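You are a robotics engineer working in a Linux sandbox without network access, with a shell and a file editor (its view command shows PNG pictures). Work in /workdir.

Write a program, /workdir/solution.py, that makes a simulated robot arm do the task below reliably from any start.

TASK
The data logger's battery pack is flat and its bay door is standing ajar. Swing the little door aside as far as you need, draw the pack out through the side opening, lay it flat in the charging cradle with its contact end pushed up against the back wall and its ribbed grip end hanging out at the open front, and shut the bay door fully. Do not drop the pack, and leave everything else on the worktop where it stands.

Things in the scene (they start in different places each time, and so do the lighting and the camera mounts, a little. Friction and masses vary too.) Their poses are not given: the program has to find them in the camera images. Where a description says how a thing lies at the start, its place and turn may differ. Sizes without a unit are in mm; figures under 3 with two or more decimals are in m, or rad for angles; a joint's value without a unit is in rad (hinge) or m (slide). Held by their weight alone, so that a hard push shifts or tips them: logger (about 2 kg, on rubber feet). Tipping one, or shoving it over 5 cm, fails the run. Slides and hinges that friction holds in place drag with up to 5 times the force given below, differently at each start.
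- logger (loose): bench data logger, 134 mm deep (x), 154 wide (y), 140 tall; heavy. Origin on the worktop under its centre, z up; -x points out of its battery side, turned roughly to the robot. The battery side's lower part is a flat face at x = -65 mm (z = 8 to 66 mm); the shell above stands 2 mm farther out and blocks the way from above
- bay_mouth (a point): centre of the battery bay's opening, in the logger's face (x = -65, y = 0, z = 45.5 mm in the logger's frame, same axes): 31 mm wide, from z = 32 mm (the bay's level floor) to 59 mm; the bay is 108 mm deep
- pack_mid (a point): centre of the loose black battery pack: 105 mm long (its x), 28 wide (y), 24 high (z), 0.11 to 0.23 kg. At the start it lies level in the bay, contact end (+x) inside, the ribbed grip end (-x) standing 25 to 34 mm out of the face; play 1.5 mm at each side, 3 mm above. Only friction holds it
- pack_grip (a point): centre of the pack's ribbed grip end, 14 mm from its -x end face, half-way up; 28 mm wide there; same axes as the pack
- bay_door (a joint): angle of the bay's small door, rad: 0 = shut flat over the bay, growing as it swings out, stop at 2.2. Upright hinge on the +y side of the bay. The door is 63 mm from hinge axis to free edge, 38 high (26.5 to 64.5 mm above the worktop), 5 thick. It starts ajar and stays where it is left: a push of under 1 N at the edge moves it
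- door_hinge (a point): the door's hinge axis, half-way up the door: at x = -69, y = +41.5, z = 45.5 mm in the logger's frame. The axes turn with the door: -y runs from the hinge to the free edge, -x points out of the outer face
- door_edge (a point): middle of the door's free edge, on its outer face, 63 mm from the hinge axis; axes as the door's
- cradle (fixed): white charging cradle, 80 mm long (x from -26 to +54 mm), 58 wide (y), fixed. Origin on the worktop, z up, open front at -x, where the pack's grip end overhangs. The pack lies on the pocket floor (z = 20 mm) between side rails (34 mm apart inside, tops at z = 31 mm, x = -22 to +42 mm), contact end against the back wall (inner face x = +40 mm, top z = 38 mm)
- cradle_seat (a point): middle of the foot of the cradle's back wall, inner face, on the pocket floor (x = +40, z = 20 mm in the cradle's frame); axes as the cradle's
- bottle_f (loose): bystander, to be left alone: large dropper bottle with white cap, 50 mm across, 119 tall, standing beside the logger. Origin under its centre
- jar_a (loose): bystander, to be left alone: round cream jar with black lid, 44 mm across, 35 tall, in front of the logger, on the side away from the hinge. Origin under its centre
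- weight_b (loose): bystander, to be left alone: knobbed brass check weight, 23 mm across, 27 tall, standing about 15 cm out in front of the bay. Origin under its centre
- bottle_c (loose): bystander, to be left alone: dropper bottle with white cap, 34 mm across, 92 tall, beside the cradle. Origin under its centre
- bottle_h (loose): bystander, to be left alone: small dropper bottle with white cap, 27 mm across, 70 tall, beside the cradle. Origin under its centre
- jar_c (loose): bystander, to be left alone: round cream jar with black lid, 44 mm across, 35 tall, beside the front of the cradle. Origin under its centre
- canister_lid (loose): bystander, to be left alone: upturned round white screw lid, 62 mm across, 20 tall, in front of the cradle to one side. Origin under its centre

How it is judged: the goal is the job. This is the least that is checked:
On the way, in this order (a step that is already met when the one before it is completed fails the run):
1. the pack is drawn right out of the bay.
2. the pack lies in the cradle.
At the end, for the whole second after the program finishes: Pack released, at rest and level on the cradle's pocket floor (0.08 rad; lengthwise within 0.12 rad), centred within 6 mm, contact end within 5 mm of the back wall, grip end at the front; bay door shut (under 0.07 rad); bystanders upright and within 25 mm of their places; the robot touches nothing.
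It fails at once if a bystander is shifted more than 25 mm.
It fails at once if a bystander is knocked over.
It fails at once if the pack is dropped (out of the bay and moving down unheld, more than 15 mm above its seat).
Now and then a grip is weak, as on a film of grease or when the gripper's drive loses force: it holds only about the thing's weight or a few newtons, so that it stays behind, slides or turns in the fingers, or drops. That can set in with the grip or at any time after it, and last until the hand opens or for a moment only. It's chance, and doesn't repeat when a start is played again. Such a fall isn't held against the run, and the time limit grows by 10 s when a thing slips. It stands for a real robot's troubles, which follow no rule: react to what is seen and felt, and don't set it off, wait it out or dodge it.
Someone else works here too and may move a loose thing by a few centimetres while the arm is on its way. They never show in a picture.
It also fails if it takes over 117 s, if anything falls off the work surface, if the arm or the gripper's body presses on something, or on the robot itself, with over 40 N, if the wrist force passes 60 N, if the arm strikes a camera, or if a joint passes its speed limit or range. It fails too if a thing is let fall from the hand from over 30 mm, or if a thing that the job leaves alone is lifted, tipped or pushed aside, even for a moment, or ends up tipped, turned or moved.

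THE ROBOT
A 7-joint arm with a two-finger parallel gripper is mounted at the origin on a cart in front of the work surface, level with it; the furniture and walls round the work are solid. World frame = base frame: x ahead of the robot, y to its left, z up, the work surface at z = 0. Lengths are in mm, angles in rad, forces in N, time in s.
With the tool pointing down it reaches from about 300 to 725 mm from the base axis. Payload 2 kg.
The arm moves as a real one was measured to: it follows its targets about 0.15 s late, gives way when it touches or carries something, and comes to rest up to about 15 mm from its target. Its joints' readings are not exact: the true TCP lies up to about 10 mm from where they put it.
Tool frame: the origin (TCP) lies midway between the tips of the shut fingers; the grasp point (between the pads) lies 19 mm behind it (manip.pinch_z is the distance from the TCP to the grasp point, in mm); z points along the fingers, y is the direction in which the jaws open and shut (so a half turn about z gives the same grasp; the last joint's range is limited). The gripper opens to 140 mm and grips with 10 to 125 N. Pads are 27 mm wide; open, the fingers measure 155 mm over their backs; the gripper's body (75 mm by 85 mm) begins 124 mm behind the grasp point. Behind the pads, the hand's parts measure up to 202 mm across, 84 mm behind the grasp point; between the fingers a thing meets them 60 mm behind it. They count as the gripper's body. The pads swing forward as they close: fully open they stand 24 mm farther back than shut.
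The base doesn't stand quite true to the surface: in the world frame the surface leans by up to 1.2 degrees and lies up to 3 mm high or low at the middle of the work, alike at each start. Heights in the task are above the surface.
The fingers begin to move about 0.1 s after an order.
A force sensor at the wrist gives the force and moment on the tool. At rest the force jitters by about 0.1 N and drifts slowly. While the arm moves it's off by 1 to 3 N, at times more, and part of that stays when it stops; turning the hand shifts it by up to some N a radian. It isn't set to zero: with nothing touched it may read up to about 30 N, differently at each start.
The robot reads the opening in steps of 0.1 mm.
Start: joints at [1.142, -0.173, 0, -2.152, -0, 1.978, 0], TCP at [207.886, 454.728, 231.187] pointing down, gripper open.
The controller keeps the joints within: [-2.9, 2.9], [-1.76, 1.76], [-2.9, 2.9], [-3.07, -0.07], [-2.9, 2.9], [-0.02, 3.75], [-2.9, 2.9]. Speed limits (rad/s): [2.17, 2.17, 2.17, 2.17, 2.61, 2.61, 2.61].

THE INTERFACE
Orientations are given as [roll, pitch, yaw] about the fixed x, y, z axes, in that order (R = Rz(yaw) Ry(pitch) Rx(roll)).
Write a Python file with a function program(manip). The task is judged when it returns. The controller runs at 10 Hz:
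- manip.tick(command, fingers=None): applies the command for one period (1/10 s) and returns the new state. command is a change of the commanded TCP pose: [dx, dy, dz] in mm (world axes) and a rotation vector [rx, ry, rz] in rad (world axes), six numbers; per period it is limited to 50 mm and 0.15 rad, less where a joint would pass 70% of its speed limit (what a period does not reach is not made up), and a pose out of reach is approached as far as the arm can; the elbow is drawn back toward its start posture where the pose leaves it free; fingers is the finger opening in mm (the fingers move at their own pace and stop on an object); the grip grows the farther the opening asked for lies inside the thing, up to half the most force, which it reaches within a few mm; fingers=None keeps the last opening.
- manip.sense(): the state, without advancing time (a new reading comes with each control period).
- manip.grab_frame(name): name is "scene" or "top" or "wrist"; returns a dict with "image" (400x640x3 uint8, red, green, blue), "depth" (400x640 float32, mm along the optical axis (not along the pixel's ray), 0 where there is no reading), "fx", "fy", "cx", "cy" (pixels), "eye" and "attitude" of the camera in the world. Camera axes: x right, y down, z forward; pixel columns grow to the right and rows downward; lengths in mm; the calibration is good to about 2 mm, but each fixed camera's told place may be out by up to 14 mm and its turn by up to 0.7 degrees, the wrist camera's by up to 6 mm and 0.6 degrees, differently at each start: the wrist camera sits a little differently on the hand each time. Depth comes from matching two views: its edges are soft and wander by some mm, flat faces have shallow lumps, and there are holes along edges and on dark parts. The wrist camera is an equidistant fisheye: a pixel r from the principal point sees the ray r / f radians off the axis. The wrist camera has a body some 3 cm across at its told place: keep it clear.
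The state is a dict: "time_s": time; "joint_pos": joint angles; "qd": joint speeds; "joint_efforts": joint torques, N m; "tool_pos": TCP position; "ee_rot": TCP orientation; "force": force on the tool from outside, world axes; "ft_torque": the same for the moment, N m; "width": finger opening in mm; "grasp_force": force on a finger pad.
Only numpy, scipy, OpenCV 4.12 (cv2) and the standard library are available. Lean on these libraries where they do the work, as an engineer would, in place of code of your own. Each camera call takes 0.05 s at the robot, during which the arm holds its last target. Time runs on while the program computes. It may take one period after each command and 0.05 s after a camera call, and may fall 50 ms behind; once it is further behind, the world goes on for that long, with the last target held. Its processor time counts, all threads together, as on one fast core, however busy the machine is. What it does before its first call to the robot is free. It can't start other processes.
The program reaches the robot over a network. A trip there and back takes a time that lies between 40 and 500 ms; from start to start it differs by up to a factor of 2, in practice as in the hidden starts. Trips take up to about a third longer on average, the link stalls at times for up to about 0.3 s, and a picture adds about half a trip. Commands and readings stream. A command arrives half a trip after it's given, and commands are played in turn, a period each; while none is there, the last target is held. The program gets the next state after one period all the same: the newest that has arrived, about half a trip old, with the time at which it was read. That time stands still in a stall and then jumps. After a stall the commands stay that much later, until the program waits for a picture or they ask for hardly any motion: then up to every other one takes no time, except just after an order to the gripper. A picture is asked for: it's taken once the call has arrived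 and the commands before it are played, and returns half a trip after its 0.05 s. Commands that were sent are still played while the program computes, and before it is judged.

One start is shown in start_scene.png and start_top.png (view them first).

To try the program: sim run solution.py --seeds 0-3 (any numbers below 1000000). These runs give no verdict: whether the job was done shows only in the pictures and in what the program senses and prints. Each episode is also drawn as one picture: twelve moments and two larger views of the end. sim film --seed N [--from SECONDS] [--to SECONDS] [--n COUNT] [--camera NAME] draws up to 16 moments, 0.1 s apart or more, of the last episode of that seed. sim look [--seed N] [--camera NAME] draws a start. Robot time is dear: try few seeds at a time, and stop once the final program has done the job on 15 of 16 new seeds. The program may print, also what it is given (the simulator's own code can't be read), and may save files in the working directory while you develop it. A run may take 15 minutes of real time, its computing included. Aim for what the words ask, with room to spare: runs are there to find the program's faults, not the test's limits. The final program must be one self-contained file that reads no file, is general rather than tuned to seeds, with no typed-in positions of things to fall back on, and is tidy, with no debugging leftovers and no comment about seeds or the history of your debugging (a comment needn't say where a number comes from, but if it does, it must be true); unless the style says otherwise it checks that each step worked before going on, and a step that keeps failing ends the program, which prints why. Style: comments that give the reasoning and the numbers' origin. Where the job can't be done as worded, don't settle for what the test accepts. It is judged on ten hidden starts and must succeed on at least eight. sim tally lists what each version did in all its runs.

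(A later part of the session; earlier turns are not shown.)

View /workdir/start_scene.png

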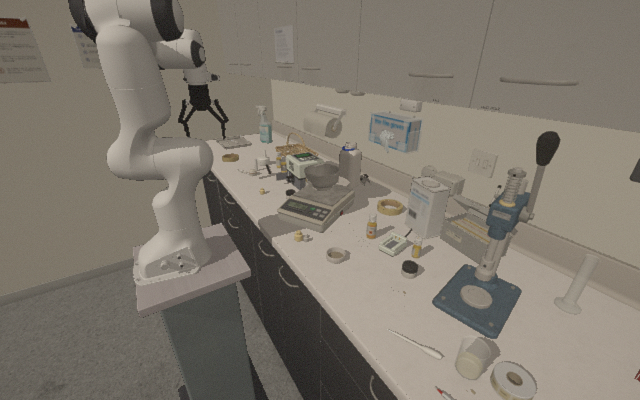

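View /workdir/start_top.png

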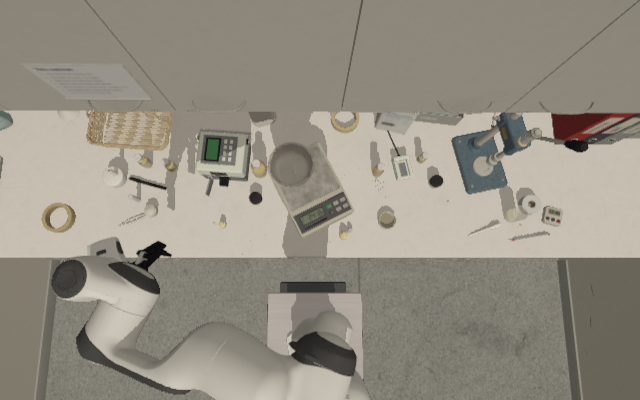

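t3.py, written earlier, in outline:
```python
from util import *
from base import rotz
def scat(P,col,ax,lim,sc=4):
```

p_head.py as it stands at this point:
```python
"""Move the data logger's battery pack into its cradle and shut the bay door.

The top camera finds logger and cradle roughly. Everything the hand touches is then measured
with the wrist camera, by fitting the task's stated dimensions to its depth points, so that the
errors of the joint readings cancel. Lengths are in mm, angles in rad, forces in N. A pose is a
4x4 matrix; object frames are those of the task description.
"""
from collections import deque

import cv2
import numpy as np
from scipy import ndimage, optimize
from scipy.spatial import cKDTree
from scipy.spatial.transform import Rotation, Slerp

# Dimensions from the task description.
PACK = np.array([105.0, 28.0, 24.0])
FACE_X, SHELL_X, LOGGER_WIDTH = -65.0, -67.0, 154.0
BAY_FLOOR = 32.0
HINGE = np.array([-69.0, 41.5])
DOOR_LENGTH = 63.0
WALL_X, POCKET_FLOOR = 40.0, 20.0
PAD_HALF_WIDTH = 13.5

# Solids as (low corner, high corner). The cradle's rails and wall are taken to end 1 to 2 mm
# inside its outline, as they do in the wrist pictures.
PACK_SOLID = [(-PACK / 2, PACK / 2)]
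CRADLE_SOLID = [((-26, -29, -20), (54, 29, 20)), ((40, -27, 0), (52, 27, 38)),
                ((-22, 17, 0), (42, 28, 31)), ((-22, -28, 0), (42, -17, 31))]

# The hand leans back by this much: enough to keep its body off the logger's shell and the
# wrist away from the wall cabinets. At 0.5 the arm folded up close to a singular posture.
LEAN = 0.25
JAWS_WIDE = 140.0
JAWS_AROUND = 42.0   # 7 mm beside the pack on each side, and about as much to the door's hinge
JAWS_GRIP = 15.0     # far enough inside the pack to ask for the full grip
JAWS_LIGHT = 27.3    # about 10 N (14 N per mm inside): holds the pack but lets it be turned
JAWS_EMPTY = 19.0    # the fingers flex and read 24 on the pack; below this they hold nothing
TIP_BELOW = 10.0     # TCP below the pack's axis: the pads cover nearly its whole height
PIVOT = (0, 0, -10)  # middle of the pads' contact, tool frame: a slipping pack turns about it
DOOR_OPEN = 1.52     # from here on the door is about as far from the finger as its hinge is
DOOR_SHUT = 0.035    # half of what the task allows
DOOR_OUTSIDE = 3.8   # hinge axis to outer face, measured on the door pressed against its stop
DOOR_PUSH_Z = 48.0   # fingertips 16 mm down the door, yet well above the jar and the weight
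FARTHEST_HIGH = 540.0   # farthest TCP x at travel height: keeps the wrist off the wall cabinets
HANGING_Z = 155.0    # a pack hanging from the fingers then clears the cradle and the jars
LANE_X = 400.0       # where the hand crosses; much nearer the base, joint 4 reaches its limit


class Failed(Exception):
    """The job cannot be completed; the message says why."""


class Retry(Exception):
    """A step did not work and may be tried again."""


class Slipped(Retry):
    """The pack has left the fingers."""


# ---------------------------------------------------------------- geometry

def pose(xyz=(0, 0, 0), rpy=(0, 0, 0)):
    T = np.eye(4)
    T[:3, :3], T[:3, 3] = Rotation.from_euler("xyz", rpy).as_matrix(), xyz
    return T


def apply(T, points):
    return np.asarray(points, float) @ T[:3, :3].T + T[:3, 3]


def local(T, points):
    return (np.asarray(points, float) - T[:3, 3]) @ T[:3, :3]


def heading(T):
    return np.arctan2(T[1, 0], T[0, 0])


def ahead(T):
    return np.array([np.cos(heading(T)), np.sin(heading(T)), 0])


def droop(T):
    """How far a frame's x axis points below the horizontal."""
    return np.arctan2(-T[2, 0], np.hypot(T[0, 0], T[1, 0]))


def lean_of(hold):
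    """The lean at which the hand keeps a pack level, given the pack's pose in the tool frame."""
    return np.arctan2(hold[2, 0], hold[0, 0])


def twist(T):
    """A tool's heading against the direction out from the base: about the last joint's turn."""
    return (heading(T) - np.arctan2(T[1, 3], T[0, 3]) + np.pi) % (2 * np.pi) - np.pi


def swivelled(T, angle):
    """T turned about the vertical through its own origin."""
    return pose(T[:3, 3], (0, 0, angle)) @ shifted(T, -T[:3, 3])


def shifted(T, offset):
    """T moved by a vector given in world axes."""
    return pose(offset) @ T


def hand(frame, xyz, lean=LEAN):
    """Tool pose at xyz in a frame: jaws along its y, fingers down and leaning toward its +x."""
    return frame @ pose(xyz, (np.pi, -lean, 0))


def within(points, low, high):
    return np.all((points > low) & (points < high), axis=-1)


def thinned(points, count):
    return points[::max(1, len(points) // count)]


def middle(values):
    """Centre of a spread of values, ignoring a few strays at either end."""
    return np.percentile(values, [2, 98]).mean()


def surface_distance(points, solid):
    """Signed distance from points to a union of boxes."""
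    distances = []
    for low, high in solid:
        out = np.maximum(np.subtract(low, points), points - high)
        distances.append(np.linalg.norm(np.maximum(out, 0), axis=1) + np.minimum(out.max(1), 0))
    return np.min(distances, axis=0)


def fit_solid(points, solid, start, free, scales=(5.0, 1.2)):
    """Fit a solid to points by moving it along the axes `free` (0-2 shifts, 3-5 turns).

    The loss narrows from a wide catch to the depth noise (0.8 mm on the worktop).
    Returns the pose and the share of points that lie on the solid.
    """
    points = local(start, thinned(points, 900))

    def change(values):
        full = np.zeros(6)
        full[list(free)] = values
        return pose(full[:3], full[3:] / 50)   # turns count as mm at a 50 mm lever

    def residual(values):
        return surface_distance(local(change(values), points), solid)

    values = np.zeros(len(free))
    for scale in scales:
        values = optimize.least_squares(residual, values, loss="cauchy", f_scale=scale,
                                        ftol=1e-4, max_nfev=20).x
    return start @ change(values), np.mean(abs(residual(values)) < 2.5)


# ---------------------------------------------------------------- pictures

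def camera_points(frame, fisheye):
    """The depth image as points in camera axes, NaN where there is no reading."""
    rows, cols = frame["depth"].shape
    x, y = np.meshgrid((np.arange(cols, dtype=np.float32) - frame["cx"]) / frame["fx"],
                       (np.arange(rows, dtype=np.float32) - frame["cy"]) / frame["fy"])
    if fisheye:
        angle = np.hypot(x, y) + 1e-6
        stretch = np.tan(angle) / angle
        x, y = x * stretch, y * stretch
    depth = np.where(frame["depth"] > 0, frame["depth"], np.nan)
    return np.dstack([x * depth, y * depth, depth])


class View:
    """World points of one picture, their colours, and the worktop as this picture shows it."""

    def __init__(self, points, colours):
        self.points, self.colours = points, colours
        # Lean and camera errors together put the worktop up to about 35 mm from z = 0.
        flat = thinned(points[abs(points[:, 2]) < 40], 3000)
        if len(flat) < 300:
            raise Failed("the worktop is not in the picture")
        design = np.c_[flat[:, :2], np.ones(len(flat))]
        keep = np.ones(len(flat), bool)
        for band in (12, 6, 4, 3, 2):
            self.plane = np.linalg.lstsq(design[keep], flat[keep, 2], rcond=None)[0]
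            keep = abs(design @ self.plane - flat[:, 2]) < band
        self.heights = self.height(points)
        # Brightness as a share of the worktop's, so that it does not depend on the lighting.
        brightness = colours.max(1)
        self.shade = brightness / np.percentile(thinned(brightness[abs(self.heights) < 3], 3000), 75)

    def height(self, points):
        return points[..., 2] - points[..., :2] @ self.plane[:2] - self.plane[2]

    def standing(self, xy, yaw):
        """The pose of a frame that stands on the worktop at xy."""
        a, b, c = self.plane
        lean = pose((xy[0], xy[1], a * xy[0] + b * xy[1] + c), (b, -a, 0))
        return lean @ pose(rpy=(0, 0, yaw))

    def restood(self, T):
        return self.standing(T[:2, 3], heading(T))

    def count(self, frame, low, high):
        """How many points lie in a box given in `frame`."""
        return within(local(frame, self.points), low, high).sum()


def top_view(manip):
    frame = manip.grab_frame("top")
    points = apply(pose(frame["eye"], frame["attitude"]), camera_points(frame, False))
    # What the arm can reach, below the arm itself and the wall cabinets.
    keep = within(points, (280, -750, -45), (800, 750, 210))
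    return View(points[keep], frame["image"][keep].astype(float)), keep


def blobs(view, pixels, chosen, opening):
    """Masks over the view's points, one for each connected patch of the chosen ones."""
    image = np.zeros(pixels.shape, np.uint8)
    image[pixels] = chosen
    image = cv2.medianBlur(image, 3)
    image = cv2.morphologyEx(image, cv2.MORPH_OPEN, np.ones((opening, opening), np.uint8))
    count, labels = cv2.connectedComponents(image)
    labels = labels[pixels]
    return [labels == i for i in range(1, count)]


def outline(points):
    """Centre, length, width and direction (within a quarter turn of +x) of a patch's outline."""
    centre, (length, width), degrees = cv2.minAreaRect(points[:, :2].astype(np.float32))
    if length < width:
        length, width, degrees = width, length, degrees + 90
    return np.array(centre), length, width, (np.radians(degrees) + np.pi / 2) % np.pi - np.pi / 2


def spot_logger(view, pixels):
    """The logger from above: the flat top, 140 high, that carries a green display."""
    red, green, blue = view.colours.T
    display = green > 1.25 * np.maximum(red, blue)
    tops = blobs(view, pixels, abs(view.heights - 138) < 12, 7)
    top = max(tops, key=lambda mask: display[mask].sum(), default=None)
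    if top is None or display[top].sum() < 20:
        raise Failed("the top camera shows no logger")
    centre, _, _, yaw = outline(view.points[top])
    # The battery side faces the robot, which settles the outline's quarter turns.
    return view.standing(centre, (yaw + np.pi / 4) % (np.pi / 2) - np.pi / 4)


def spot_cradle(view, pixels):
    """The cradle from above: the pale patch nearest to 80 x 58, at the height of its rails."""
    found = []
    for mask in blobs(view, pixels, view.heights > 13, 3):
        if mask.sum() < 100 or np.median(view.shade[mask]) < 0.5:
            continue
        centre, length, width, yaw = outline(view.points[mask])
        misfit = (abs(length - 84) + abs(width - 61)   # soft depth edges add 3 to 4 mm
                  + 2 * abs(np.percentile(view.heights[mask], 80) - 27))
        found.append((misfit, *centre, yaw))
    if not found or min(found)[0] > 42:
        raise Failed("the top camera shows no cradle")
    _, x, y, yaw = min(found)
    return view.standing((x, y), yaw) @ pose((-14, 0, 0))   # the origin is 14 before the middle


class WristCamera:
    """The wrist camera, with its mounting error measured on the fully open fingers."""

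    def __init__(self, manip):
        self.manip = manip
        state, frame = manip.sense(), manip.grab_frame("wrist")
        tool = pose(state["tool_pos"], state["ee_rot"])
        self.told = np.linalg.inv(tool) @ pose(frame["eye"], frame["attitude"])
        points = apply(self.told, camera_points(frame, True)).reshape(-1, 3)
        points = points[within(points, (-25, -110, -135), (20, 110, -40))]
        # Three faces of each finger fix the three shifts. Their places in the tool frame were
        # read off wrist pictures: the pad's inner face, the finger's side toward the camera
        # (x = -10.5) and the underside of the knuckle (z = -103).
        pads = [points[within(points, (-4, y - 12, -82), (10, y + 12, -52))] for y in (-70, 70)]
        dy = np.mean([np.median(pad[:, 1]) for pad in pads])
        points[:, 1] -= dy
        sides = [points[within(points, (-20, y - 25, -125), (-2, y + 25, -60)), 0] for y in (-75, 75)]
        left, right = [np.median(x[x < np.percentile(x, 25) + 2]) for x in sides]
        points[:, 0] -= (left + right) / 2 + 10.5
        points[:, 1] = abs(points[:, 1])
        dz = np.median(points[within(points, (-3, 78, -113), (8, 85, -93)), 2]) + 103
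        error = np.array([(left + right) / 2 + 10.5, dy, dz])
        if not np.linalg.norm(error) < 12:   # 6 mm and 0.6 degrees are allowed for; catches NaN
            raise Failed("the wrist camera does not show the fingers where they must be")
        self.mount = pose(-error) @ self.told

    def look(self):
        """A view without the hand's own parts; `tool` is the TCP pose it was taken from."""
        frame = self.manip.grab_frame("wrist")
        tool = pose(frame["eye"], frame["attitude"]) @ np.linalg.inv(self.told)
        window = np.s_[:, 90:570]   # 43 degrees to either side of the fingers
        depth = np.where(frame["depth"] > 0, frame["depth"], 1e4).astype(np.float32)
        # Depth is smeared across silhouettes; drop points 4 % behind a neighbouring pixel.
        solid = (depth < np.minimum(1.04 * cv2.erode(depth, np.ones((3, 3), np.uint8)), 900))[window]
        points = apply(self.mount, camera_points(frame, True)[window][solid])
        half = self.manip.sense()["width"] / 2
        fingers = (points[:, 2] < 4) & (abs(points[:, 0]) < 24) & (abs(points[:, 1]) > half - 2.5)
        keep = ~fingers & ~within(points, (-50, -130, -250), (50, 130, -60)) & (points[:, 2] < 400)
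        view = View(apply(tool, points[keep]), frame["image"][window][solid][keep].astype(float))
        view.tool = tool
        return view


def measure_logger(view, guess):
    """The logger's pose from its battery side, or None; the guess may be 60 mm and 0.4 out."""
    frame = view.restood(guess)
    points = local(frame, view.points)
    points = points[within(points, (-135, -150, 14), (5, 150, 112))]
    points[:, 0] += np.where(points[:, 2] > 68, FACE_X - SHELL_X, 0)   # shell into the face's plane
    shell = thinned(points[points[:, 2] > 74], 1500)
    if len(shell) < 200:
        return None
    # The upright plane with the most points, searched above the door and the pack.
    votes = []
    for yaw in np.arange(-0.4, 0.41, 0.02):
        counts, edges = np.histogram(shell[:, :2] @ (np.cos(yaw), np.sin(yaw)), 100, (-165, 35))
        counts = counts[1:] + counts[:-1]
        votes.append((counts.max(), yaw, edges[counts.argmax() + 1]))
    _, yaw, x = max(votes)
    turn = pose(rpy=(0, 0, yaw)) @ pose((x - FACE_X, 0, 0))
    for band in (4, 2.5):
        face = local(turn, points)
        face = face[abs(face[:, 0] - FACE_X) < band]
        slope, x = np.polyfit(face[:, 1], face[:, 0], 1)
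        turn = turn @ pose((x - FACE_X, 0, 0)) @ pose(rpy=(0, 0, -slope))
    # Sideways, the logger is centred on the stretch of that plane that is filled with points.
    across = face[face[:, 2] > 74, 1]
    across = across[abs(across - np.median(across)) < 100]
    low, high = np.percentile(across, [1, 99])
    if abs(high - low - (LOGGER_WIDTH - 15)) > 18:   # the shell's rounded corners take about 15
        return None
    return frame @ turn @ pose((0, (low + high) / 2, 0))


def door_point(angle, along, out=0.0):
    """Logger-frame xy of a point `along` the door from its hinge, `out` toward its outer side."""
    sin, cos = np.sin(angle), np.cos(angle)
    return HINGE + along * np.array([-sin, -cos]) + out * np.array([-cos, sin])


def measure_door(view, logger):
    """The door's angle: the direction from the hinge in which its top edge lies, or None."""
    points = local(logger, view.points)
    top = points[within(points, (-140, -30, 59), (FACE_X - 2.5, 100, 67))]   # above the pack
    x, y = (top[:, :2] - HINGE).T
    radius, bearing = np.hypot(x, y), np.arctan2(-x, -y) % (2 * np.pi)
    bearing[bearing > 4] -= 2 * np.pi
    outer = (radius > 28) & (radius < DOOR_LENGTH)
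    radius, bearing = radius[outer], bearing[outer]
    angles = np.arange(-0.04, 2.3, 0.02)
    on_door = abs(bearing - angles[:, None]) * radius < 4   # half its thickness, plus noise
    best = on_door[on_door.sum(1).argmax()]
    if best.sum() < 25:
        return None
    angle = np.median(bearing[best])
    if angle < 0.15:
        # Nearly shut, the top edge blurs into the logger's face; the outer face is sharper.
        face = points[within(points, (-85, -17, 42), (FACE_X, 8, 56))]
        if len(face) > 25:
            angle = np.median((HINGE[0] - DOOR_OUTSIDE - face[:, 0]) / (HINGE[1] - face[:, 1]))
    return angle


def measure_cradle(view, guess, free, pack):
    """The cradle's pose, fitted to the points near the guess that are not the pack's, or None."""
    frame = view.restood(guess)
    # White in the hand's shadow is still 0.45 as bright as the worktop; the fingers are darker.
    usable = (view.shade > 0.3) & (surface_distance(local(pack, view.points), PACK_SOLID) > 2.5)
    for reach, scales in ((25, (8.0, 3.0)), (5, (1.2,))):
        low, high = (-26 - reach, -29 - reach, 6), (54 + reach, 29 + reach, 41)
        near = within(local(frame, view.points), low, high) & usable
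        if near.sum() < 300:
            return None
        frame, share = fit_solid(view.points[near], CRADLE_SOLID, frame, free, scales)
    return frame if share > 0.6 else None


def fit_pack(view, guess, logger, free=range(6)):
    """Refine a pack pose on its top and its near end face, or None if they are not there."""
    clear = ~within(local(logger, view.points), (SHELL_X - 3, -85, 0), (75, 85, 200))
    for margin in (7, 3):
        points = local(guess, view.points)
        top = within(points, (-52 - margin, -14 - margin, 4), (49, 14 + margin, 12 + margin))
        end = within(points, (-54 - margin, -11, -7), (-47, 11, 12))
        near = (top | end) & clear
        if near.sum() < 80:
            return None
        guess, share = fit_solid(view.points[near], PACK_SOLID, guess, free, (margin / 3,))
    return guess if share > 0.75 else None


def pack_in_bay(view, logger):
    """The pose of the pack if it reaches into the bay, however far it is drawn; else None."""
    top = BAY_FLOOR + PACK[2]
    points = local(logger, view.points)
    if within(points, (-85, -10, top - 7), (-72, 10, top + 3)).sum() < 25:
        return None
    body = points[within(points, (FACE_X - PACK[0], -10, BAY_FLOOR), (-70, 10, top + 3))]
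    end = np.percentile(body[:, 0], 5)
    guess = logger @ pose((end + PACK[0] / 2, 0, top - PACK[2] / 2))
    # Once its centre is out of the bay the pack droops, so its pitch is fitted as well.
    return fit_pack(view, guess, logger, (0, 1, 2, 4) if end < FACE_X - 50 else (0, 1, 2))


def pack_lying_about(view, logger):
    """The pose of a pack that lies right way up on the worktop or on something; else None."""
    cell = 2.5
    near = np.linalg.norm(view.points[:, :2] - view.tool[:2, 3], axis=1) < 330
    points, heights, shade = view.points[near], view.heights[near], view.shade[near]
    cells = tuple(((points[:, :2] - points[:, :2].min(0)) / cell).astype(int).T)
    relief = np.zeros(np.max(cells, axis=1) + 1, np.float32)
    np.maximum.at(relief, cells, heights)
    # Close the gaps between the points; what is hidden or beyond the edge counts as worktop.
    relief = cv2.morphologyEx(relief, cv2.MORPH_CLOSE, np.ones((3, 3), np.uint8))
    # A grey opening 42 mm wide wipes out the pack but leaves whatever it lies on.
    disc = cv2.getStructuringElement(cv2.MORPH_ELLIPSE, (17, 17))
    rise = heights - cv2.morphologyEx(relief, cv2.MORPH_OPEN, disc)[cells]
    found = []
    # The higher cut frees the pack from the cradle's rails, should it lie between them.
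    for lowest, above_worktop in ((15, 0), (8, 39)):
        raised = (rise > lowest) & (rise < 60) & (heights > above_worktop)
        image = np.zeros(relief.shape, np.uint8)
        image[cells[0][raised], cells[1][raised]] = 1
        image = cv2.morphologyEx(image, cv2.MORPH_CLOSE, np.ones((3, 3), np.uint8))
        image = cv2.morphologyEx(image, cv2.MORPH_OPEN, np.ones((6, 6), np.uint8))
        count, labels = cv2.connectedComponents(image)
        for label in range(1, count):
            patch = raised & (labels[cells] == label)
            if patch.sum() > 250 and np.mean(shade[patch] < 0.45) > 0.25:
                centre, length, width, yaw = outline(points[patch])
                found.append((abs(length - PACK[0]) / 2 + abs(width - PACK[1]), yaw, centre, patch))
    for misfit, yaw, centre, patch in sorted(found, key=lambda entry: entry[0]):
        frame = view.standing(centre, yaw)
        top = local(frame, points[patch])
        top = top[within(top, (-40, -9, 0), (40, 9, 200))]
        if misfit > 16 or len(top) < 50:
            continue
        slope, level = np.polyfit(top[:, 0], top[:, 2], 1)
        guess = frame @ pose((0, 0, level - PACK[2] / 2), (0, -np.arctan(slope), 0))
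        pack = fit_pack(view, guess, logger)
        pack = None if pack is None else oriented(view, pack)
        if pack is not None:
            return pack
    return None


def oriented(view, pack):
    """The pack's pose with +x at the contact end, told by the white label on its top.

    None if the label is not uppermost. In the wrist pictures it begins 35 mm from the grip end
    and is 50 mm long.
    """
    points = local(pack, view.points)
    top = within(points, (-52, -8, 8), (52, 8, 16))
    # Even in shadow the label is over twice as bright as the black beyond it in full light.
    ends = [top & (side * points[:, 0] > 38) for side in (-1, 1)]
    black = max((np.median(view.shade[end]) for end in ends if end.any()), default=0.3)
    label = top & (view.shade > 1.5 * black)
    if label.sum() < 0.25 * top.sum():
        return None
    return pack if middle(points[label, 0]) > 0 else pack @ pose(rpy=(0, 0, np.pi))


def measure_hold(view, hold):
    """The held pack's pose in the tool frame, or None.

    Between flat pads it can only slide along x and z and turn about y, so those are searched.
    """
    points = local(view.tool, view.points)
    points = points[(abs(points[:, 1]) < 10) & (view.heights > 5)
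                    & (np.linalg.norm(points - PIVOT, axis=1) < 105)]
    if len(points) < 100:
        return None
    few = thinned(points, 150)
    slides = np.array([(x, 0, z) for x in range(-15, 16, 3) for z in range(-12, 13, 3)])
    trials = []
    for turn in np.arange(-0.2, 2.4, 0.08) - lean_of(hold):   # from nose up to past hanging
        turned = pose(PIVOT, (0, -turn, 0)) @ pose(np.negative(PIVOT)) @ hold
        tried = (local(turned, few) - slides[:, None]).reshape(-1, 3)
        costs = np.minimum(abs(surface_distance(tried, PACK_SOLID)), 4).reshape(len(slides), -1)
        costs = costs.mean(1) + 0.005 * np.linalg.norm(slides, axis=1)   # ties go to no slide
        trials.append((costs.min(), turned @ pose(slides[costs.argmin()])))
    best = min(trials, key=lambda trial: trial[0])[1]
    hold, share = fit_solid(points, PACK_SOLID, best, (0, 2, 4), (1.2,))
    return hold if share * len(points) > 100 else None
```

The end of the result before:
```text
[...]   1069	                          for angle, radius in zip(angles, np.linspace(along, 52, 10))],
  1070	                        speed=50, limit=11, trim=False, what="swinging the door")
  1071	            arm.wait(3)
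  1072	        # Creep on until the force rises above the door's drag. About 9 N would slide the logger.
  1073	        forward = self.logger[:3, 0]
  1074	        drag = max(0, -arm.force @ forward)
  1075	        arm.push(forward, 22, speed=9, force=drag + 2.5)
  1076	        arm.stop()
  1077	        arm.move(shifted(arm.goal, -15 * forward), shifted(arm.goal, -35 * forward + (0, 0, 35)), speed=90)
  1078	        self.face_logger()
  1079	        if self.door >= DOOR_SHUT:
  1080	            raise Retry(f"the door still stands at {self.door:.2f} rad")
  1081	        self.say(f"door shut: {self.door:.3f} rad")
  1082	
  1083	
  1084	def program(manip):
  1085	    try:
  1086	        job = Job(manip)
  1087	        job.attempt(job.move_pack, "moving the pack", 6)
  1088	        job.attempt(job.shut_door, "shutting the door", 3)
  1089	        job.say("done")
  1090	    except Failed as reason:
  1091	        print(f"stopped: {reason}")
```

```bash
cd /workdir; cat > t11.py <<'E'
from t3 import *
import glob
exec(open('p_head.py').read().replace("    if abs(high - low -","    print('%.0f/%.0f'%(high-low,local(frame@turn,view.tool[:3,3])[1]-(low+high)/2),end=' ')\n    if abs(high - low -").replace("    if not found or min(found)[0] > 42","    print([round(f[0]) for f in sorted(found)[:2]],end=' ')\n    if not found or min(found)[0] > 42").replace("view.heights > 13, 3)","(view.heights > 13) & (view.heights < 48), 3)").replace("shade[mask]) < 0.5","shade[mask]) < 0.35"))
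class M:
    i=0
    def sense(s): return fr[s.i][2]
    def grab_frame(s,n): return fr[s.i][1]
for fn in sorted(glob.glob('d/r_145*')+glob.glob('d/r_146*')+glob.glob('d/r_32*')):
    log,fr=pickle.load(open(fn,'rb'))
    m=M(); cam=WristCamera(m); m.i=1; top,px=top_view(m); L=spot_logger(top,px); spot_cradle(top,px)
    for m.i in (2,len(fr)-2,len(fr)-1): measure_logger(cam.look(),L)
    print((cam.mount-cam.told)[:3,3].round(1))
E
python3 t11.py
```

```text
[14, 38] 139/22 140/4 140/2 [-0.5 -4.2  1.4]
[12, 40] 141/-7 142/-3 140/-0 [-1.7  1.7  1.6]
[14, 31] 139/-6 141/4 139/2 [ 5.7  1.7 -2.3]
[8, 44] 138/6 139/4 140/2 [2.  0.1 2.9]
[4, 47] 140/6 141/-3 140/-1 [-3.1  0.7 -1.5]
[5, 43] 138/-4 140/2 139/-2 [ 3.2 -0.1 -4.1]
[10, 39] 141/-7 139/-1 140/-4 [1.5 1.4 5.5]
[17, 36] 140/6 140/4 141/3 [ 1.4 -1.6  1.4]
[14, 38] 139/22 139/3 139/3 [-0.5 -4.2  1.4]
[4, 47] 140/6 [-3.1  0.7 -1.5]
[20, 32] 140/-7 140/-3 140/-2 [-0.2 -2.2  1.2]
[20, 39] 140/18 140/4 141/3 [1.4 2.3 1.4]
```

```bash
cd /workdir && ls && cat -n p_head.py
```

```bash
cd /workdir && cat -n p_arm.py
```

```bash
cd /workdir && cat -n p_job.py | head -330
```

```bash
cd /workdir && cat -n p_job.py | tail -n +331; sim tally
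```

```text
a.png
a0.png
a1.png
base.py
d
dev.py
dyn.py
e1.py
e2.py
e3.py
e4.py
ex.py
fake.py
fit2.py
fitik.py
harness.py
idn.py
idn2.py
kin.py
last.py
mk.sh
o1
o2
o3
o4
p_arm.py
p_head.py
p_job.py
p_try.py
pics
probe0.py
probe1.py
show.py
solution.py
start_scene.png
start_top.png
t1.py
t10.py
t11.py
t2.py
t3.py
t4.py
t5.py
t6.py
t7.py
t8.py
t9.py
tr.py
tune.py
util.py
     1	"""Move the data logger's battery pack into its cradle and shut the bay door.
     2	
     3	The top camera finds logger and cradle roughly. Everything the hand touches is then measured
     4	with the wrist camera, by fitting the task's stated dimensions to its depth points, so that the
     5	errors of the joint readings cancel. Lengths are in mm, angles in rad, forces in N. A pose is a
     6	4x4 matrix; object frames are those of the task description.
     7	"""
     8	from collections import deque
     9	
    10	import cv2
    11	import numpy as np
    12	from scipy import ndimage, optimize
    13	from scipy.spatial import cKDTree
    14	from scipy.spatial.transform import Rotation, Slerp
    15	
    16	# Dimensions from the task description.
    17	PACK = np.array([105.0, 28.0, 24.0])
    18	FACE_X, SHELL_X, LOGGER_WIDTH = -65.0, -67.0, 154.0
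    19	BAY_FLOOR = 32.0
    20	HINGE = np.array([-69.0, 41.5])
    21	DOOR_LENGTH = 63.0
    22	WALL_X, POCKET_FLOOR = 40.0, 20.0
    23	PAD_HALF_WIDTH = 13.5
    24	
    25	# Solids as (low corner, high corner). The cradle's rails and wall are taken to end 1 to 2 mm
    26	# inside its outline, as they do in the wrist pictures.
    27	PACK_SOLID = [(-PACK / 2, PACK / 2)]
    28	CRADLE_SOLID = [((-26, -29, -20), (54, 29, 20)), ((40, -27, 0), (52, 27, 38)),
    29	                ((-22, 17, 0), (42, 28, 31)), ((-22, -28, 0), (42, -17, 31))]
    30	
    31	# The hand leans back by this much: enough to keep its body off the logger's shell and the
    32	# wrist away from the wall cabinets. At 0.5 the arm folded up close to a singular posture.
    33	LEAN = 0.25
    34	JAWS_WIDE = 140.0
    35	JAWS_AROUND = 42.0   # 7 mm beside the pack on each side, and about as much to the door's hinge
    36	JAWS_GRIP = 15.0     # far enough inside the pack to ask for the full grip
    37	JAWS_LIGHT = 27.3    # about 10 N (14 N per mm inside): holds the pack but lets it be turned
    38	JAWS_EMPTY = 19.0    # the fingers flex and read 24 on the pack; below this they hold nothing
    39	TIP_BELOW = 10.0     # TCP below the pack's axis: the pads cover nearly its whole height
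    40	PIVOT = (0, 0, -10)  # middle of the pads' contact, tool frame: a slipping pack turns about it
    41	DOOR_OPEN = 1.52     # from here on the door is about as far from the finger as its hinge is
    42	DOOR_SHUT = 0.035    # half of what the task allows
    43	DOOR_OUTSIDE = 3.8   # hinge axis to outer face, measured on the door pressed against its stop
    44	DOOR_PUSH_Z = 48.0   # fingertips 16 mm down the door, yet well above the jar and the weight
    45	FARTHEST_HIGH = 540.0   # farthest TCP x at travel height: keeps the wrist off the wall cabinets
    46	HANGING_Z = 155.0    # a pack hanging from the fingers then clears the cradle and the jars
    47	LANE_X = 400.0       # where the hand crosses; much nearer the base, joint 4 reaches its limit
    48	
    49	
    50	class Failed(Exception):
    51	    """The job cannot be completed; the message says why."""
    52	
    53	
    54	class Retry(Exception):
    55	    """A step did not work and may be tried again."""
    56	
    57	
    58	class Slipped(Retry):
    59	    """The pack has left the fingers."""
    60	
    61	
    62	# ---------------------------------------------------------------- geometry
    63	
    64	def pose(xyz=(0, 0, 0), rpy=(0, 0, 0)):
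    65	    T = np.eye(4)
    66	    T[:3, :3], T[:3, 3] = Rotation.from_euler("xyz", rpy).as_matrix(), xyz
    67	    return T
    68	
    69	
    70	def apply(T, points):
    71	    return np.asarray(points, float) @ T[:3, :3].T + T[:3, 3]
    72	
    73	
    74	def local(T, points):
    75	    return (np.asarray(points, float) - T[:3, 3]) @ T[:3, :3]
    76	
    77	
    78	def heading(T):
    79	    return np.arctan2(T[1, 0], T[0, 0])
    80	
    81	
    82	def ahead(T):
    83	    return np.array([np.cos(heading(T)), np.sin(heading(T)), 0])
    84	
    85	
    86	def droop(T):
    87	    """How far a frame's x axis points below the horizontal."""
    88	    return np.arctan2(-T[2, 0], np.hypot(T[0, 0], T[1, 0]))
    89	
    90	
    91	def lean_of(hold):
    92	    """The lean at which the hand keeps a pack level, given the pack's pose in the tool frame."""
    93	    return np.arctan2(hold[2, 0], hold[0, 0])
    94	
    95	
    96	def twist(T):
    97	    """A tool's heading against the direction out from the base: about the last joint's turn."""
    98	    return (heading(T) - np.arctan2(T[1, 3], T[0, 3]) + np.pi) % (2 * np.pi) - np.pi
    99	
   100	
   101	def swivelled(T, angle):
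   102	    """T turned about the vertical through its own origin."""
   103	    return pose(T[:3, 3], (0, 0, angle)) @ shifted(T, -T[:3, 3])
   104	
   105	
   106	def shifted(T, offset):
   107	    """T moved by a vector given in world axes."""
   108	    return pose(offset) @ T
   109	
   110	
   111	def hand(frame, xyz, lean=LEAN):
   112	    """Tool pose at xyz in a frame: jaws along its y, fingers down and leaning toward its +x."""
   113	    return frame @ pose(xyz, (np.pi, -lean, 0))
   114	
   115	
   116	def within(points, low, high):
   117	    return np.all((points > low) & (points < high), axis=-1)
   118	
   119	
   120	def thinned(points, count):
   121	    return points[::max(1, len(points) // count)]
   122	
   123	
   124	def middle(values):
   125	    """Centre of a spread of values, ignoring a few strays at either end."""
   126	    return np.percentile(values, [2, 98]).mean()
   127	
   128	
   129	def surface_distance(points, solid):
   130	    """Signed distance from points to a union of boxes."""
   131	    distances = []
   132	    for low, high in solid:
   133	        out = np.maximum(np.subtract(low, points), points - high)
   134	        distances.append(np.linalg.norm(np.maximum(out, 0), axis=1) + np.minimum(out.max(1), 0))
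   135	    return np.min(distances, axis=0)
   136	
   137	
   138	def fit_solid(points, solid, start, free, scales=(5.0, 1.2)):
   139	    """Fit a solid to points by moving it along the axes `free` (0-2 shifts, 3-5 turns).
   140	
   141	    The loss narrows from a wide catch to the depth noise (0.8 mm on the worktop).
   142	    Returns the pose and the share of points that lie on the solid.
   143	    """
   144	    points = local(start, thinned(points, 900))
   145	
   146	    def change(values):
   147	        full = np.zeros(6)
   148	        full[list(free)] = values
   149	        return pose(full[:3], full[3:] / 50)   # turns count as mm at a 50 mm lever
   150	
   151	    def residual(values):
   152	        return surface_distance(local(change(values), points), solid)
   153	
   154	    values = np.zeros(len(free))
   155	    for scale in scales:
   156	        values = optimize.least_squares(residual, values, loss="cauchy", f_scale=scale,
   157	                                        ftol=1e-4, max_nfev=20).x
   158	    return start @ change(values), np.mean(abs(residual(values)) < 2.5)
   159	
   160	
   161	# ---------------------------------------------------------------- pictures
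   162	
   163	def camera_points(frame, fisheye):
   164	    """The depth image as points in camera axes, NaN where there is no reading."""
   165	    rows, cols = frame["depth"].shape
   166	    x, y = np.meshgrid((np.arange(cols, dtype=np.float32) - frame["cx"]) / frame["fx"],
   167	                       (np.arange(rows, dtype=np.float32) - frame["cy"]) / frame["fy"])
   168	    if fisheye:
   169	        angle = np.hypot(x, y) + 1e-6
   170	        stretch = np.tan(angle) / angle
   171	        x, y = x * stretch, y * stretch
   172	    depth = np.where(frame["depth"] > 0, frame["depth"], np.nan)
   173	    return np.dstack([x * depth, y * depth, depth])
   174	
   175	
   176	class View:
   177	    """World points of one picture, their colours, and the worktop as this picture shows it."""
   178	
   179	    def __init__(self, points, colours):
   180	        self.points, self.colours = points, colours
   181	        # Lean and camera errors together put the worktop up to about 35 mm from z = 0.
   182	        flat = thinned(points[abs(points[:, 2]) < 40], 3000)
   183	        if len(flat) < 300:
   184	            raise Failed("the worktop is not in the picture")
   185	        design = np.c_[flat[:, :2], np.ones(len(flat))]
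   186	        keep = np.ones(len(flat), bool)
   187	        for band in (12, 6, 4, 3, 2):
   188	            self.plane = np.linalg.lstsq(design[keep], flat[keep, 2], rcond=None)[0]
   189	            keep = abs(design @ self.plane - flat[:, 2]) < band
   190	        self.heights = self.height(points)
   191	        # Brightness as a share of the worktop's, so that it does not depend on the lighting.
   192	        brightness = colours.max(1)
   193	        self.shade = brightness / np.percentile(thinned(brightness[abs(self.heights) < 3], 3000), 75)
   194	
   195	    def height(self, points):
   196	        return points[..., 2] - points[..., :2] @ self.plane[:2] - self.plane[2]
   197	
   198	    def standing(self, xy, yaw):
   199	        """The pose of a frame that stands on the worktop at xy."""
   200	        a, b, c = self.plane
   201	        lean = pose((xy[0], xy[1], a * xy[0] + b * xy[1] + c), (b, -a, 0))
   202	        return lean @ pose(rpy=(0, 0, yaw))
   203	
   204	    def restood(self, T):
   205	        return self.standing(T[:2, 3], heading(T))
   206	
   207	    def count(self, frame, low, high):
   208	        """How many points lie in a box given in `frame`."""
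   209	        return within(local(frame, self.points), low, high).sum()
   210	
   211	
   212	def top_view(manip):
   213	    frame = manip.grab_frame("top")
   214	    points = apply(pose(frame["eye"], frame["attitude"]), camera_points(frame, False))
   215	    # What the arm can reach, below the arm itself and the wall cabinets.
   216	    keep = within(points, (280, -750, -45), (800, 750, 210))
   217	    return View(points[keep], frame["image"][keep].astype(float)), keep
   218	
   219	
   220	def blobs(view, pixels, chosen, opening):
   221	    """Masks over the view's points, one for each connected patch of the chosen ones."""
   222	    image = np.zeros(pixels.shape, np.uint8)
   223	    image[pixels] = chosen
   224	    image = cv2.medianBlur(image, 3)
   225	    image = cv2.morphologyEx(image, cv2.MORPH_OPEN, np.ones((opening, opening), np.uint8))
   226	    count, labels = cv2.connectedComponents(image)
   227	    labels = labels[pixels]
   228	    return [labels == i for i in range(1, count)]
   229	
   230	
   231	def outline(points):
   232	    """Centre, length, width and direction (within a quarter turn of +x) of a patch's outline."""
   233	    centre, (length, width), degrees = cv2.minAreaRect(points[:, :2].astype(np.float32))
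   234	    if length < width:
   235	        length, width, degrees = width, length, degrees + 90
   236	    return np.array(centre), length, width, (np.radians(degrees) + np.pi / 2) % np.pi - np.pi / 2
   237	
   238	
   239	def spot_logger(view, pixels):
   240	    """The logger from above: the flat top, 140 high, that carries a green display."""
   241	    red, green, blue = view.colours.T
   242	    display = green > 1.25 * np.maximum(red, blue)
   243	    tops = blobs(view, pixels, abs(view.heights - 138) < 12, 7)
   244	    top = max(tops, key=lambda mask: display[mask].sum(), default=None)
   245	    if top is None or display[top].sum() < 20:
   246	        raise Failed("the top camera shows no logger")
   247	    centre, _, _, yaw = outline(view.points[top])
   248	    # The battery side faces the robot, which settles the outline's quarter turns.
   249	    return view.standing(centre, (yaw + np.pi / 4) % (np.pi / 2) - np.pi / 4)
   250	
   251	
   252	def spot_cradle(view, pixels):
   253	    """The cradle from above: the pale patch nearest to 80 x 58, at the height of its rails."""
   254	    found = []
   255	    for mask in blobs(view, pixels, view.heights > 13, 3):
   256	        if mask.sum() < 100 or np.median(view.shade[mask]) < 0.5:
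   257	            continue
   258	        centre, length, width, yaw = outline(view.points[mask])
   259	        misfit = (abs(length - 84) + abs(width - 61)   # soft depth edges add 3 to 4 mm
   260	                  + 2 * abs(np.percentile(view.heights[mask], 80) - 27))
   261	        found.append((misfit, *centre, yaw))
   262	    if not found or min(found)[0] > 42:
   263	        raise Failed("the top camera shows no cradle")
   264	    _, x, y, yaw = min(found)
   265	    return view.standing((x, y), yaw) @ pose((-14, 0, 0))   # the origin is 14 before the middle
   266	
   267	
   268	class WristCamera:
   269	    """The wrist camera, with its mounting error measured on the fully open fingers."""
   270	
   271	    def __init__(self, manip):
   272	        self.manip = manip
   273	        state, frame = manip.sense(), manip.grab_frame("wrist")
   274	        tool = pose(state["tool_pos"], state["ee_rot"])
   275	        self.told = np.linalg.inv(tool) @ pose(frame["eye"], frame["attitude"])
   276	        points = apply(self.told, camera_points(frame, True)).reshape(-1, 3)
   277	        points = points[within(points, (-25, -110, -135), (20, 110, -40))]
   278	        # Three faces of each finger fix the three shifts. Their places in the tool frame were
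   279	        # read off wrist pictures: the pad's inner face, the finger's side toward the camera
   280	        # (x = -10.5) and the underside of the knuckle (z = -103).
   281	        pads = [points[within(points, (-4, y - 12, -82), (10, y + 12, -52))] for y in (-70, 70)]
   282	        dy = np.mean([np.median(pad[:, 1]) for pad in pads])
   283	        points[:, 1] -= dy
   284	        sides = [points[within(points, (-20, y - 25, -125), (-2, y + 25, -60)), 0] for y in (-75, 75)]
   285	        left, right = [np.median(x[x < np.percentile(x, 25) + 2]) for x in sides]
   286	        points[:, 0] -= (left + right) / 2 + 10.5
   287	        points[:, 1] = abs(points[:, 1])
   288	        dz = np.median(points[within(points, (-3, 78, -113), (8, 85, -93)), 2]) + 103
   289	        error = np.array([(left + right) / 2 + 10.5, dy, dz])
   290	        if not np.linalg.norm(error) < 12:   # 6 mm and 0.6 degrees are allowed for; catches NaN
   291	            raise Failed("the wrist camera does not show the fingers where they must be")
   292	        self.mount = pose(-error) @ self.told
   293	
   294	    def look(self):
   295	        """A view without the hand's own parts; `tool` is the TCP pose it was taken from."""
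   296	        frame = self.manip.grab_frame("wrist")
   297	        tool = pose(frame["eye"], frame["attitude"]) @ np.linalg.inv(self.told)
   298	        window = np.s_[:, 90:570]   # 43 degrees to either side of the fingers
   299	        depth = np.where(frame["depth"] > 0, frame["depth"], 1e4).astype(np.float32)
   300	        # Depth is smeared across silhouettes; drop points 4 % behind a neighbouring pixel.
   301	        solid = (depth < np.minimum(1.04 * cv2.erode(depth, np.ones((3, 3), np.uint8)), 900))[window]
   302	        points = apply(self.mount, camera_points(frame, True)[window][solid])
   303	        half = self.manip.sense()["width"] / 2
   304	        fingers = (points[:, 2] < 4) & (abs(points[:, 0]) < 24) & (abs(points[:, 1]) > half - 2.5)
   305	        keep = ~fingers & ~within(points, (-50, -130, -250), (50, 130, -60)) & (points[:, 2] < 400)
   306	        view = View(apply(tool, points[keep]), frame["image"][window][solid][keep].astype(float))
   307	        view.tool = tool
   308	        return view
   309	
   310	
   311	def measure_logger(view, guess):
   312	    """The logger's pose from its battery side, or None; the guess may be 60 mm and 0.4 out."""
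   313	    frame = view.restood(guess)
   314	    points = local(frame, view.points)
   315	    points = points[within(points, (-135, -150, 14), (5, 150, 112))]
   316	    points[:, 0] += np.where(points[:, 2] > 68, FACE_X - SHELL_X, 0)   # shell into the face's plane
   317	    shell = thinned(points[points[:, 2] > 74], 1500)
   318	    if len(shell) < 200:
   319	        return None
   320	    # The upright plane with the most points, searched above the door and the pack.
   321	    votes = []
   322	    for yaw in np.arange(-0.4, 0.41, 0.02):
   323	        counts, edges = np.histogram(shell[:, :2] @ (np.cos(yaw), np.sin(yaw)), 100, (-165, 35))
   324	        counts = counts[1:] + counts[:-1]
   325	        votes.append((counts.max(), yaw, edges[counts.argmax() + 1]))
   326	    _, yaw, x = max(votes)
   327	    turn = pose(rpy=(0, 0, yaw)) @ pose((x - FACE_X, 0, 0))
   328	    for band in (4, 2.5):
   329	        face = local(turn, points)
   330	        face = face[abs(face[:, 0] - FACE_X) < band]
   331	        slope, x = np.polyfit(face[:, 1], face[:, 0], 1)
   332	        turn = turn @ pose((x - FACE_X, 0, 0)) @ pose(rpy=(0, 0, -slope))
   333	    # Sideways, the logger is centred on the stretch of that plane that is filled with points.
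   334	    across = face[face[:, 2] > 74, 1]
   335	    across = across[abs(across - np.median(across)) < 100]
   336	    low, high = np.percentile(across, [1, 99])
   337	    if abs(high - low - (LOGGER_WIDTH - 15)) > 18:   # the shell's rounded corners take about 15
   338	        return None
   339	    return frame @ turn @ pose((0, (low + high) / 2, 0))
   340	
   341	
   342	def door_point(angle, along, out=0.0):
   343	    """Logger-frame xy of a point `along` the door from its hinge, `out` toward its outer side."""
   344	    sin, cos = np.sin(angle), np.cos(angle)
   345	    return HINGE + along * np.array([-sin, -cos]) + out * np.array([-cos, sin])
   346	
   347	
   348	def measure_door(view, logger):
   349	    """The door's angle: the direction from the hinge in which its top edge lies, or None."""
   350	    points = local(logger, view.points)
   351	    top = points[within(points, (-140, -30, 59), (FACE_X - 2.5, 100, 67))]   # above the pack
   352	    x, y = (top[:, :2] - HINGE).T
   353	    radius, bearing = np.hypot(x, y), np.arctan2(-x, -y) % (2 * np.pi)
   354	    bearing[bearing > 4] -= 2 * np.pi
   355	    outer = (radius > 28) & (radius < DOOR_LENGTH)
   356	    radius, bearing = radius[outer], bearing[outer]
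   357	    angles = np.arange(-0.04, 2.3, 0.02)
   358	    on_door = abs(bearing - angles[:, None]) * radius < 4   # half its thickness, plus noise
   359	    best = on_door[on_door.sum(1).argmax()]
   360	    if best.sum() < 25:
   361	        return None
   362	    angle = np.median(bearing[best])
   363	    if angle < 0.15:
   364	        # Nearly shut, the top edge blurs into the logger's face; the outer face is sharper.
   365	        face = points[within(points, (-85, -17, 42), (FACE_X, 8, 56))]
   366	        if len(face) > 25:
   367	            angle = np.median((HINGE[0] - DOOR_OUTSIDE - face[:, 0]) / (HINGE[1] - face[:, 1]))
   368	    return angle
   369	
   370	
   371	def measure_cradle(view, guess, free, pack):
   372	    """The cradle's pose, fitted to the points near the guess that are not the pack's, or None."""
   373	    frame = view.restood(guess)
   374	    # White in the hand's shadow is still 0.45 as bright as the worktop; the fingers are darker.
   375	    usable = (view.shade > 0.3) & (surface_distance(local(pack, view.points), PACK_SOLID) > 2.5)
   376	    for reach, scales in ((25, (8.0, 3.0)), (5, (1.2,))):
   377	        low, high = (-26 - reach, -29 - reach, 6), (54 + reach, 29 + reach, 41)
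   378	        near = within(local(frame, view.points), low, high) & usable
   379	        if near.sum() < 300:
   380	            return None
   381	        frame, share = fit_solid(view.points[near], CRADLE_SOLID, frame, free, scales)
   382	    return frame if share > 0.6 else None
   383	
   384	
   385	def fit_pack(view, guess, logger, free=range(6)):
   386	    """Refine a pack pose on its top and its near end face, or None if they are not there."""
   387	    clear = ~within(local(logger, view.points), (SHELL_X - 3, -85, 0), (75, 85, 200))
   388	    for margin in (7, 3):
   389	        points = local(guess, view.points)
   390	        top = within(points, (-52 - margin, -14 - margin, 4), (49, 14 + margin, 12 + margin))
   391	        end = within(points, (-54 - margin, -11, -7), (-47, 11, 12))
   392	        near = (top | end) & clear
   393	        if near.sum() < 80:
   394	            return None
   395	        guess, share = fit_solid(view.points[near], PACK_SOLID, guess, free, (margin / 3,))
   396	    return guess if share > 0.75 else None
   397	
   398	
   399	def pack_in_bay(view, logger):
   400	    """The pose of the pack if it reaches into the bay, however far it is drawn; else None."""
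   401	    top = BAY_FLOOR + PACK[2]
   402	    points = local(logger, view.points)
   403	    if within(points, (-85, -10, top - 7), (-72, 10, top + 3)).sum() < 25:
   404	        return None
   405	    body = points[within(points, (FACE_X - PACK[0], -10, BAY_FLOOR), (-70, 10, top + 3))]
   406	    end = np.percentile(body[:, 0], 5)
   407	    guess = logger @ pose((end + PACK[0] / 2, 0, top - PACK[2] / 2))
   408	    # Once its centre is out of the bay the pack droops, so its pitch is fitted as well.
   409	    return fit_pack(view, guess, logger, (0, 1, 2, 4) if end < FACE_X - 50 else (0, 1, 2))
   410	
   411	
   412	def pack_lying_about(view, logger):
   413	    """The pose of a pack that lies right way up on the worktop or on something; else None."""
   414	    cell = 2.5
   415	    near = np.linalg.norm(view.points[:, :2] - view.tool[:2, 3], axis=1) < 330
   416	    points, heights, shade = view.points[near], view.heights[near], view.shade[near]
   417	    cells = tuple(((points[:, :2] - points[:, :2].min(0)) / cell).astype(int).T)
   418	    relief = np.zeros(np.max(cells, axis=1) + 1, np.float32)
   419	    np.maximum.at(relief, cells, heights)
   420	    # Close the gaps between the points; what is hidden or beyond the edge counts as worktop.
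   421	    relief = cv2.morphologyEx(relief, cv2.MORPH_CLOSE, np.ones((3, 3), np.uint8))
   422	    # A grey opening 42 mm wide wipes out the pack but leaves whatever it lies on.
   423	    disc = cv2.getStructuringElement(cv2.MORPH_ELLIPSE, (17, 17))
   424	    rise = heights - cv2.morphologyEx(relief, cv2.MORPH_OPEN, disc)[cells]
   425	    found = []
   426	    # The higher cut frees the pack from the cradle's rails, should it lie between them.
   427	    for lowest, above_worktop in ((15, 0), (8, 39)):
   428	        raised = (rise > lowest) & (rise < 60) & (heights > above_worktop)
   429	        image = np.zeros(relief.shape, np.uint8)
   430	        image[cells[0][raised], cells[1][raised]] = 1
   431	        image = cv2.morphologyEx(image, cv2.MORPH_CLOSE, np.ones((3, 3), np.uint8))
   432	        image = cv2.morphologyEx(image, cv2.MORPH_OPEN, np.ones((6, 6), np.uint8))
   433	        count, labels = cv2.connectedComponents(image)
   434	        for label in range(1, count):
   435	            patch = raised & (labels[cells] == label)
   436	            if patch.sum() > 250 and np.mean(shade[patch] < 0.45) > 0.25:
   437	                centre, length, width, yaw = outline(points[patch])
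   438	                found.append((abs(length - PACK[0]) / 2 + abs(width - PACK[1]), yaw, centre, patch))
   439	    for misfit, yaw, centre, patch in sorted(found, key=lambda entry: entry[0]):
   440	        frame = view.standing(centre, yaw)
   441	        top = local(frame, points[patch])
   442	        top = top[within(top, (-40, -9, 0), (40, 9, 200))]
   443	        if misfit > 16 or len(top) < 50:
   444	            continue
   445	        slope, level = np.polyfit(top[:, 0], top[:, 2], 1)
   446	        guess = frame @ pose((0, 0, level - PACK[2] / 2), (0, -np.arctan(slope), 0))
   447	        pack = fit_pack(view, guess, logger)
   448	        pack = None if pack is None else oriented(view, pack)
   449	        if pack is not None:
   450	            return pack
   451	    return None
   452	
   453	
   454	def oriented(view, pack):
   455	    """The pack's pose with +x at the contact end, told by the white label on its top.
   456	
   457	    None if the label is not uppermost. In the wrist pictures it begins 35 mm from the grip end
   458	    and is 50 mm long.
   459	    """
   460	    points = local(pack, view.points)
   461	    top = within(points, (-52, -8, 8), (52, 8, 16))
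   462	    # Even in shadow the label is over twice as bright as the black beyond it in full light.
   463	    ends = [top & (side * points[:, 0] > 38) for side in (-1, 1)]
   464	    black = max((np.median(view.shade[end]) for end in ends if end.any()), default=0.3)
   465	    label = top & (view.shade > 1.5 * black)
   466	    if label.sum() < 0.25 * top.sum():
   467	        return None
   468	    return pack if middle(points[label, 0]) > 0 else pack @ pose(rpy=(0, 0, np.pi))
   469	
   470	
   471	def measure_hold(view, hold):
   472	    """The held pack's pose in the tool frame, or None.
   473	
   474	    Between flat pads it can only slide along x and z and turn about y, so those are searched.
   475	    """
   476	    points = local(view.tool, view.points)
   477	    points = points[(abs(points[:, 1]) < 10) & (view.heights > 5)
   478	                    & (np.linalg.norm(points - PIVOT, axis=1) < 105)]
   479	    if len(points) < 100:
   480	        return None
   481	    few = thinned(points, 150)
   482	    slides = np.array([(x, 0, z) for x in range(-15, 16, 3) for z in range(-12, 13, 3)])
   483	    trials = []
   484	    for turn in np.arange(-0.2, 2.4, 0.08) - lean_of(hold):   # from nose up to past hanging
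   485	        turned = pose(PIVOT, (0, -turn, 0)) @ pose(np.negative(PIVOT)) @ hold
   486	        tried = (local(turned, few) - slides[:, None]).reshape(-1, 3)
   487	        costs = np.minimum(abs(surface_distance(tried, PACK_SOLID)), 4).reshape(len(slides), -1)
   488	        costs = costs.mean(1) + 0.005 * np.linalg.norm(slides, axis=1)   # ties go to no slide
   489	        trials.append((costs.min(), turned @ pose(slides[costs.argmin()])))
   490	    best = min(trials, key=lambda trial: trial[0])[1]
   491	    hold, share = fit_solid(points, PACK_SOLID, best, (0, 2, 4), (1.2,))
   492	    return hold if share * len(points) > 100 else None
```

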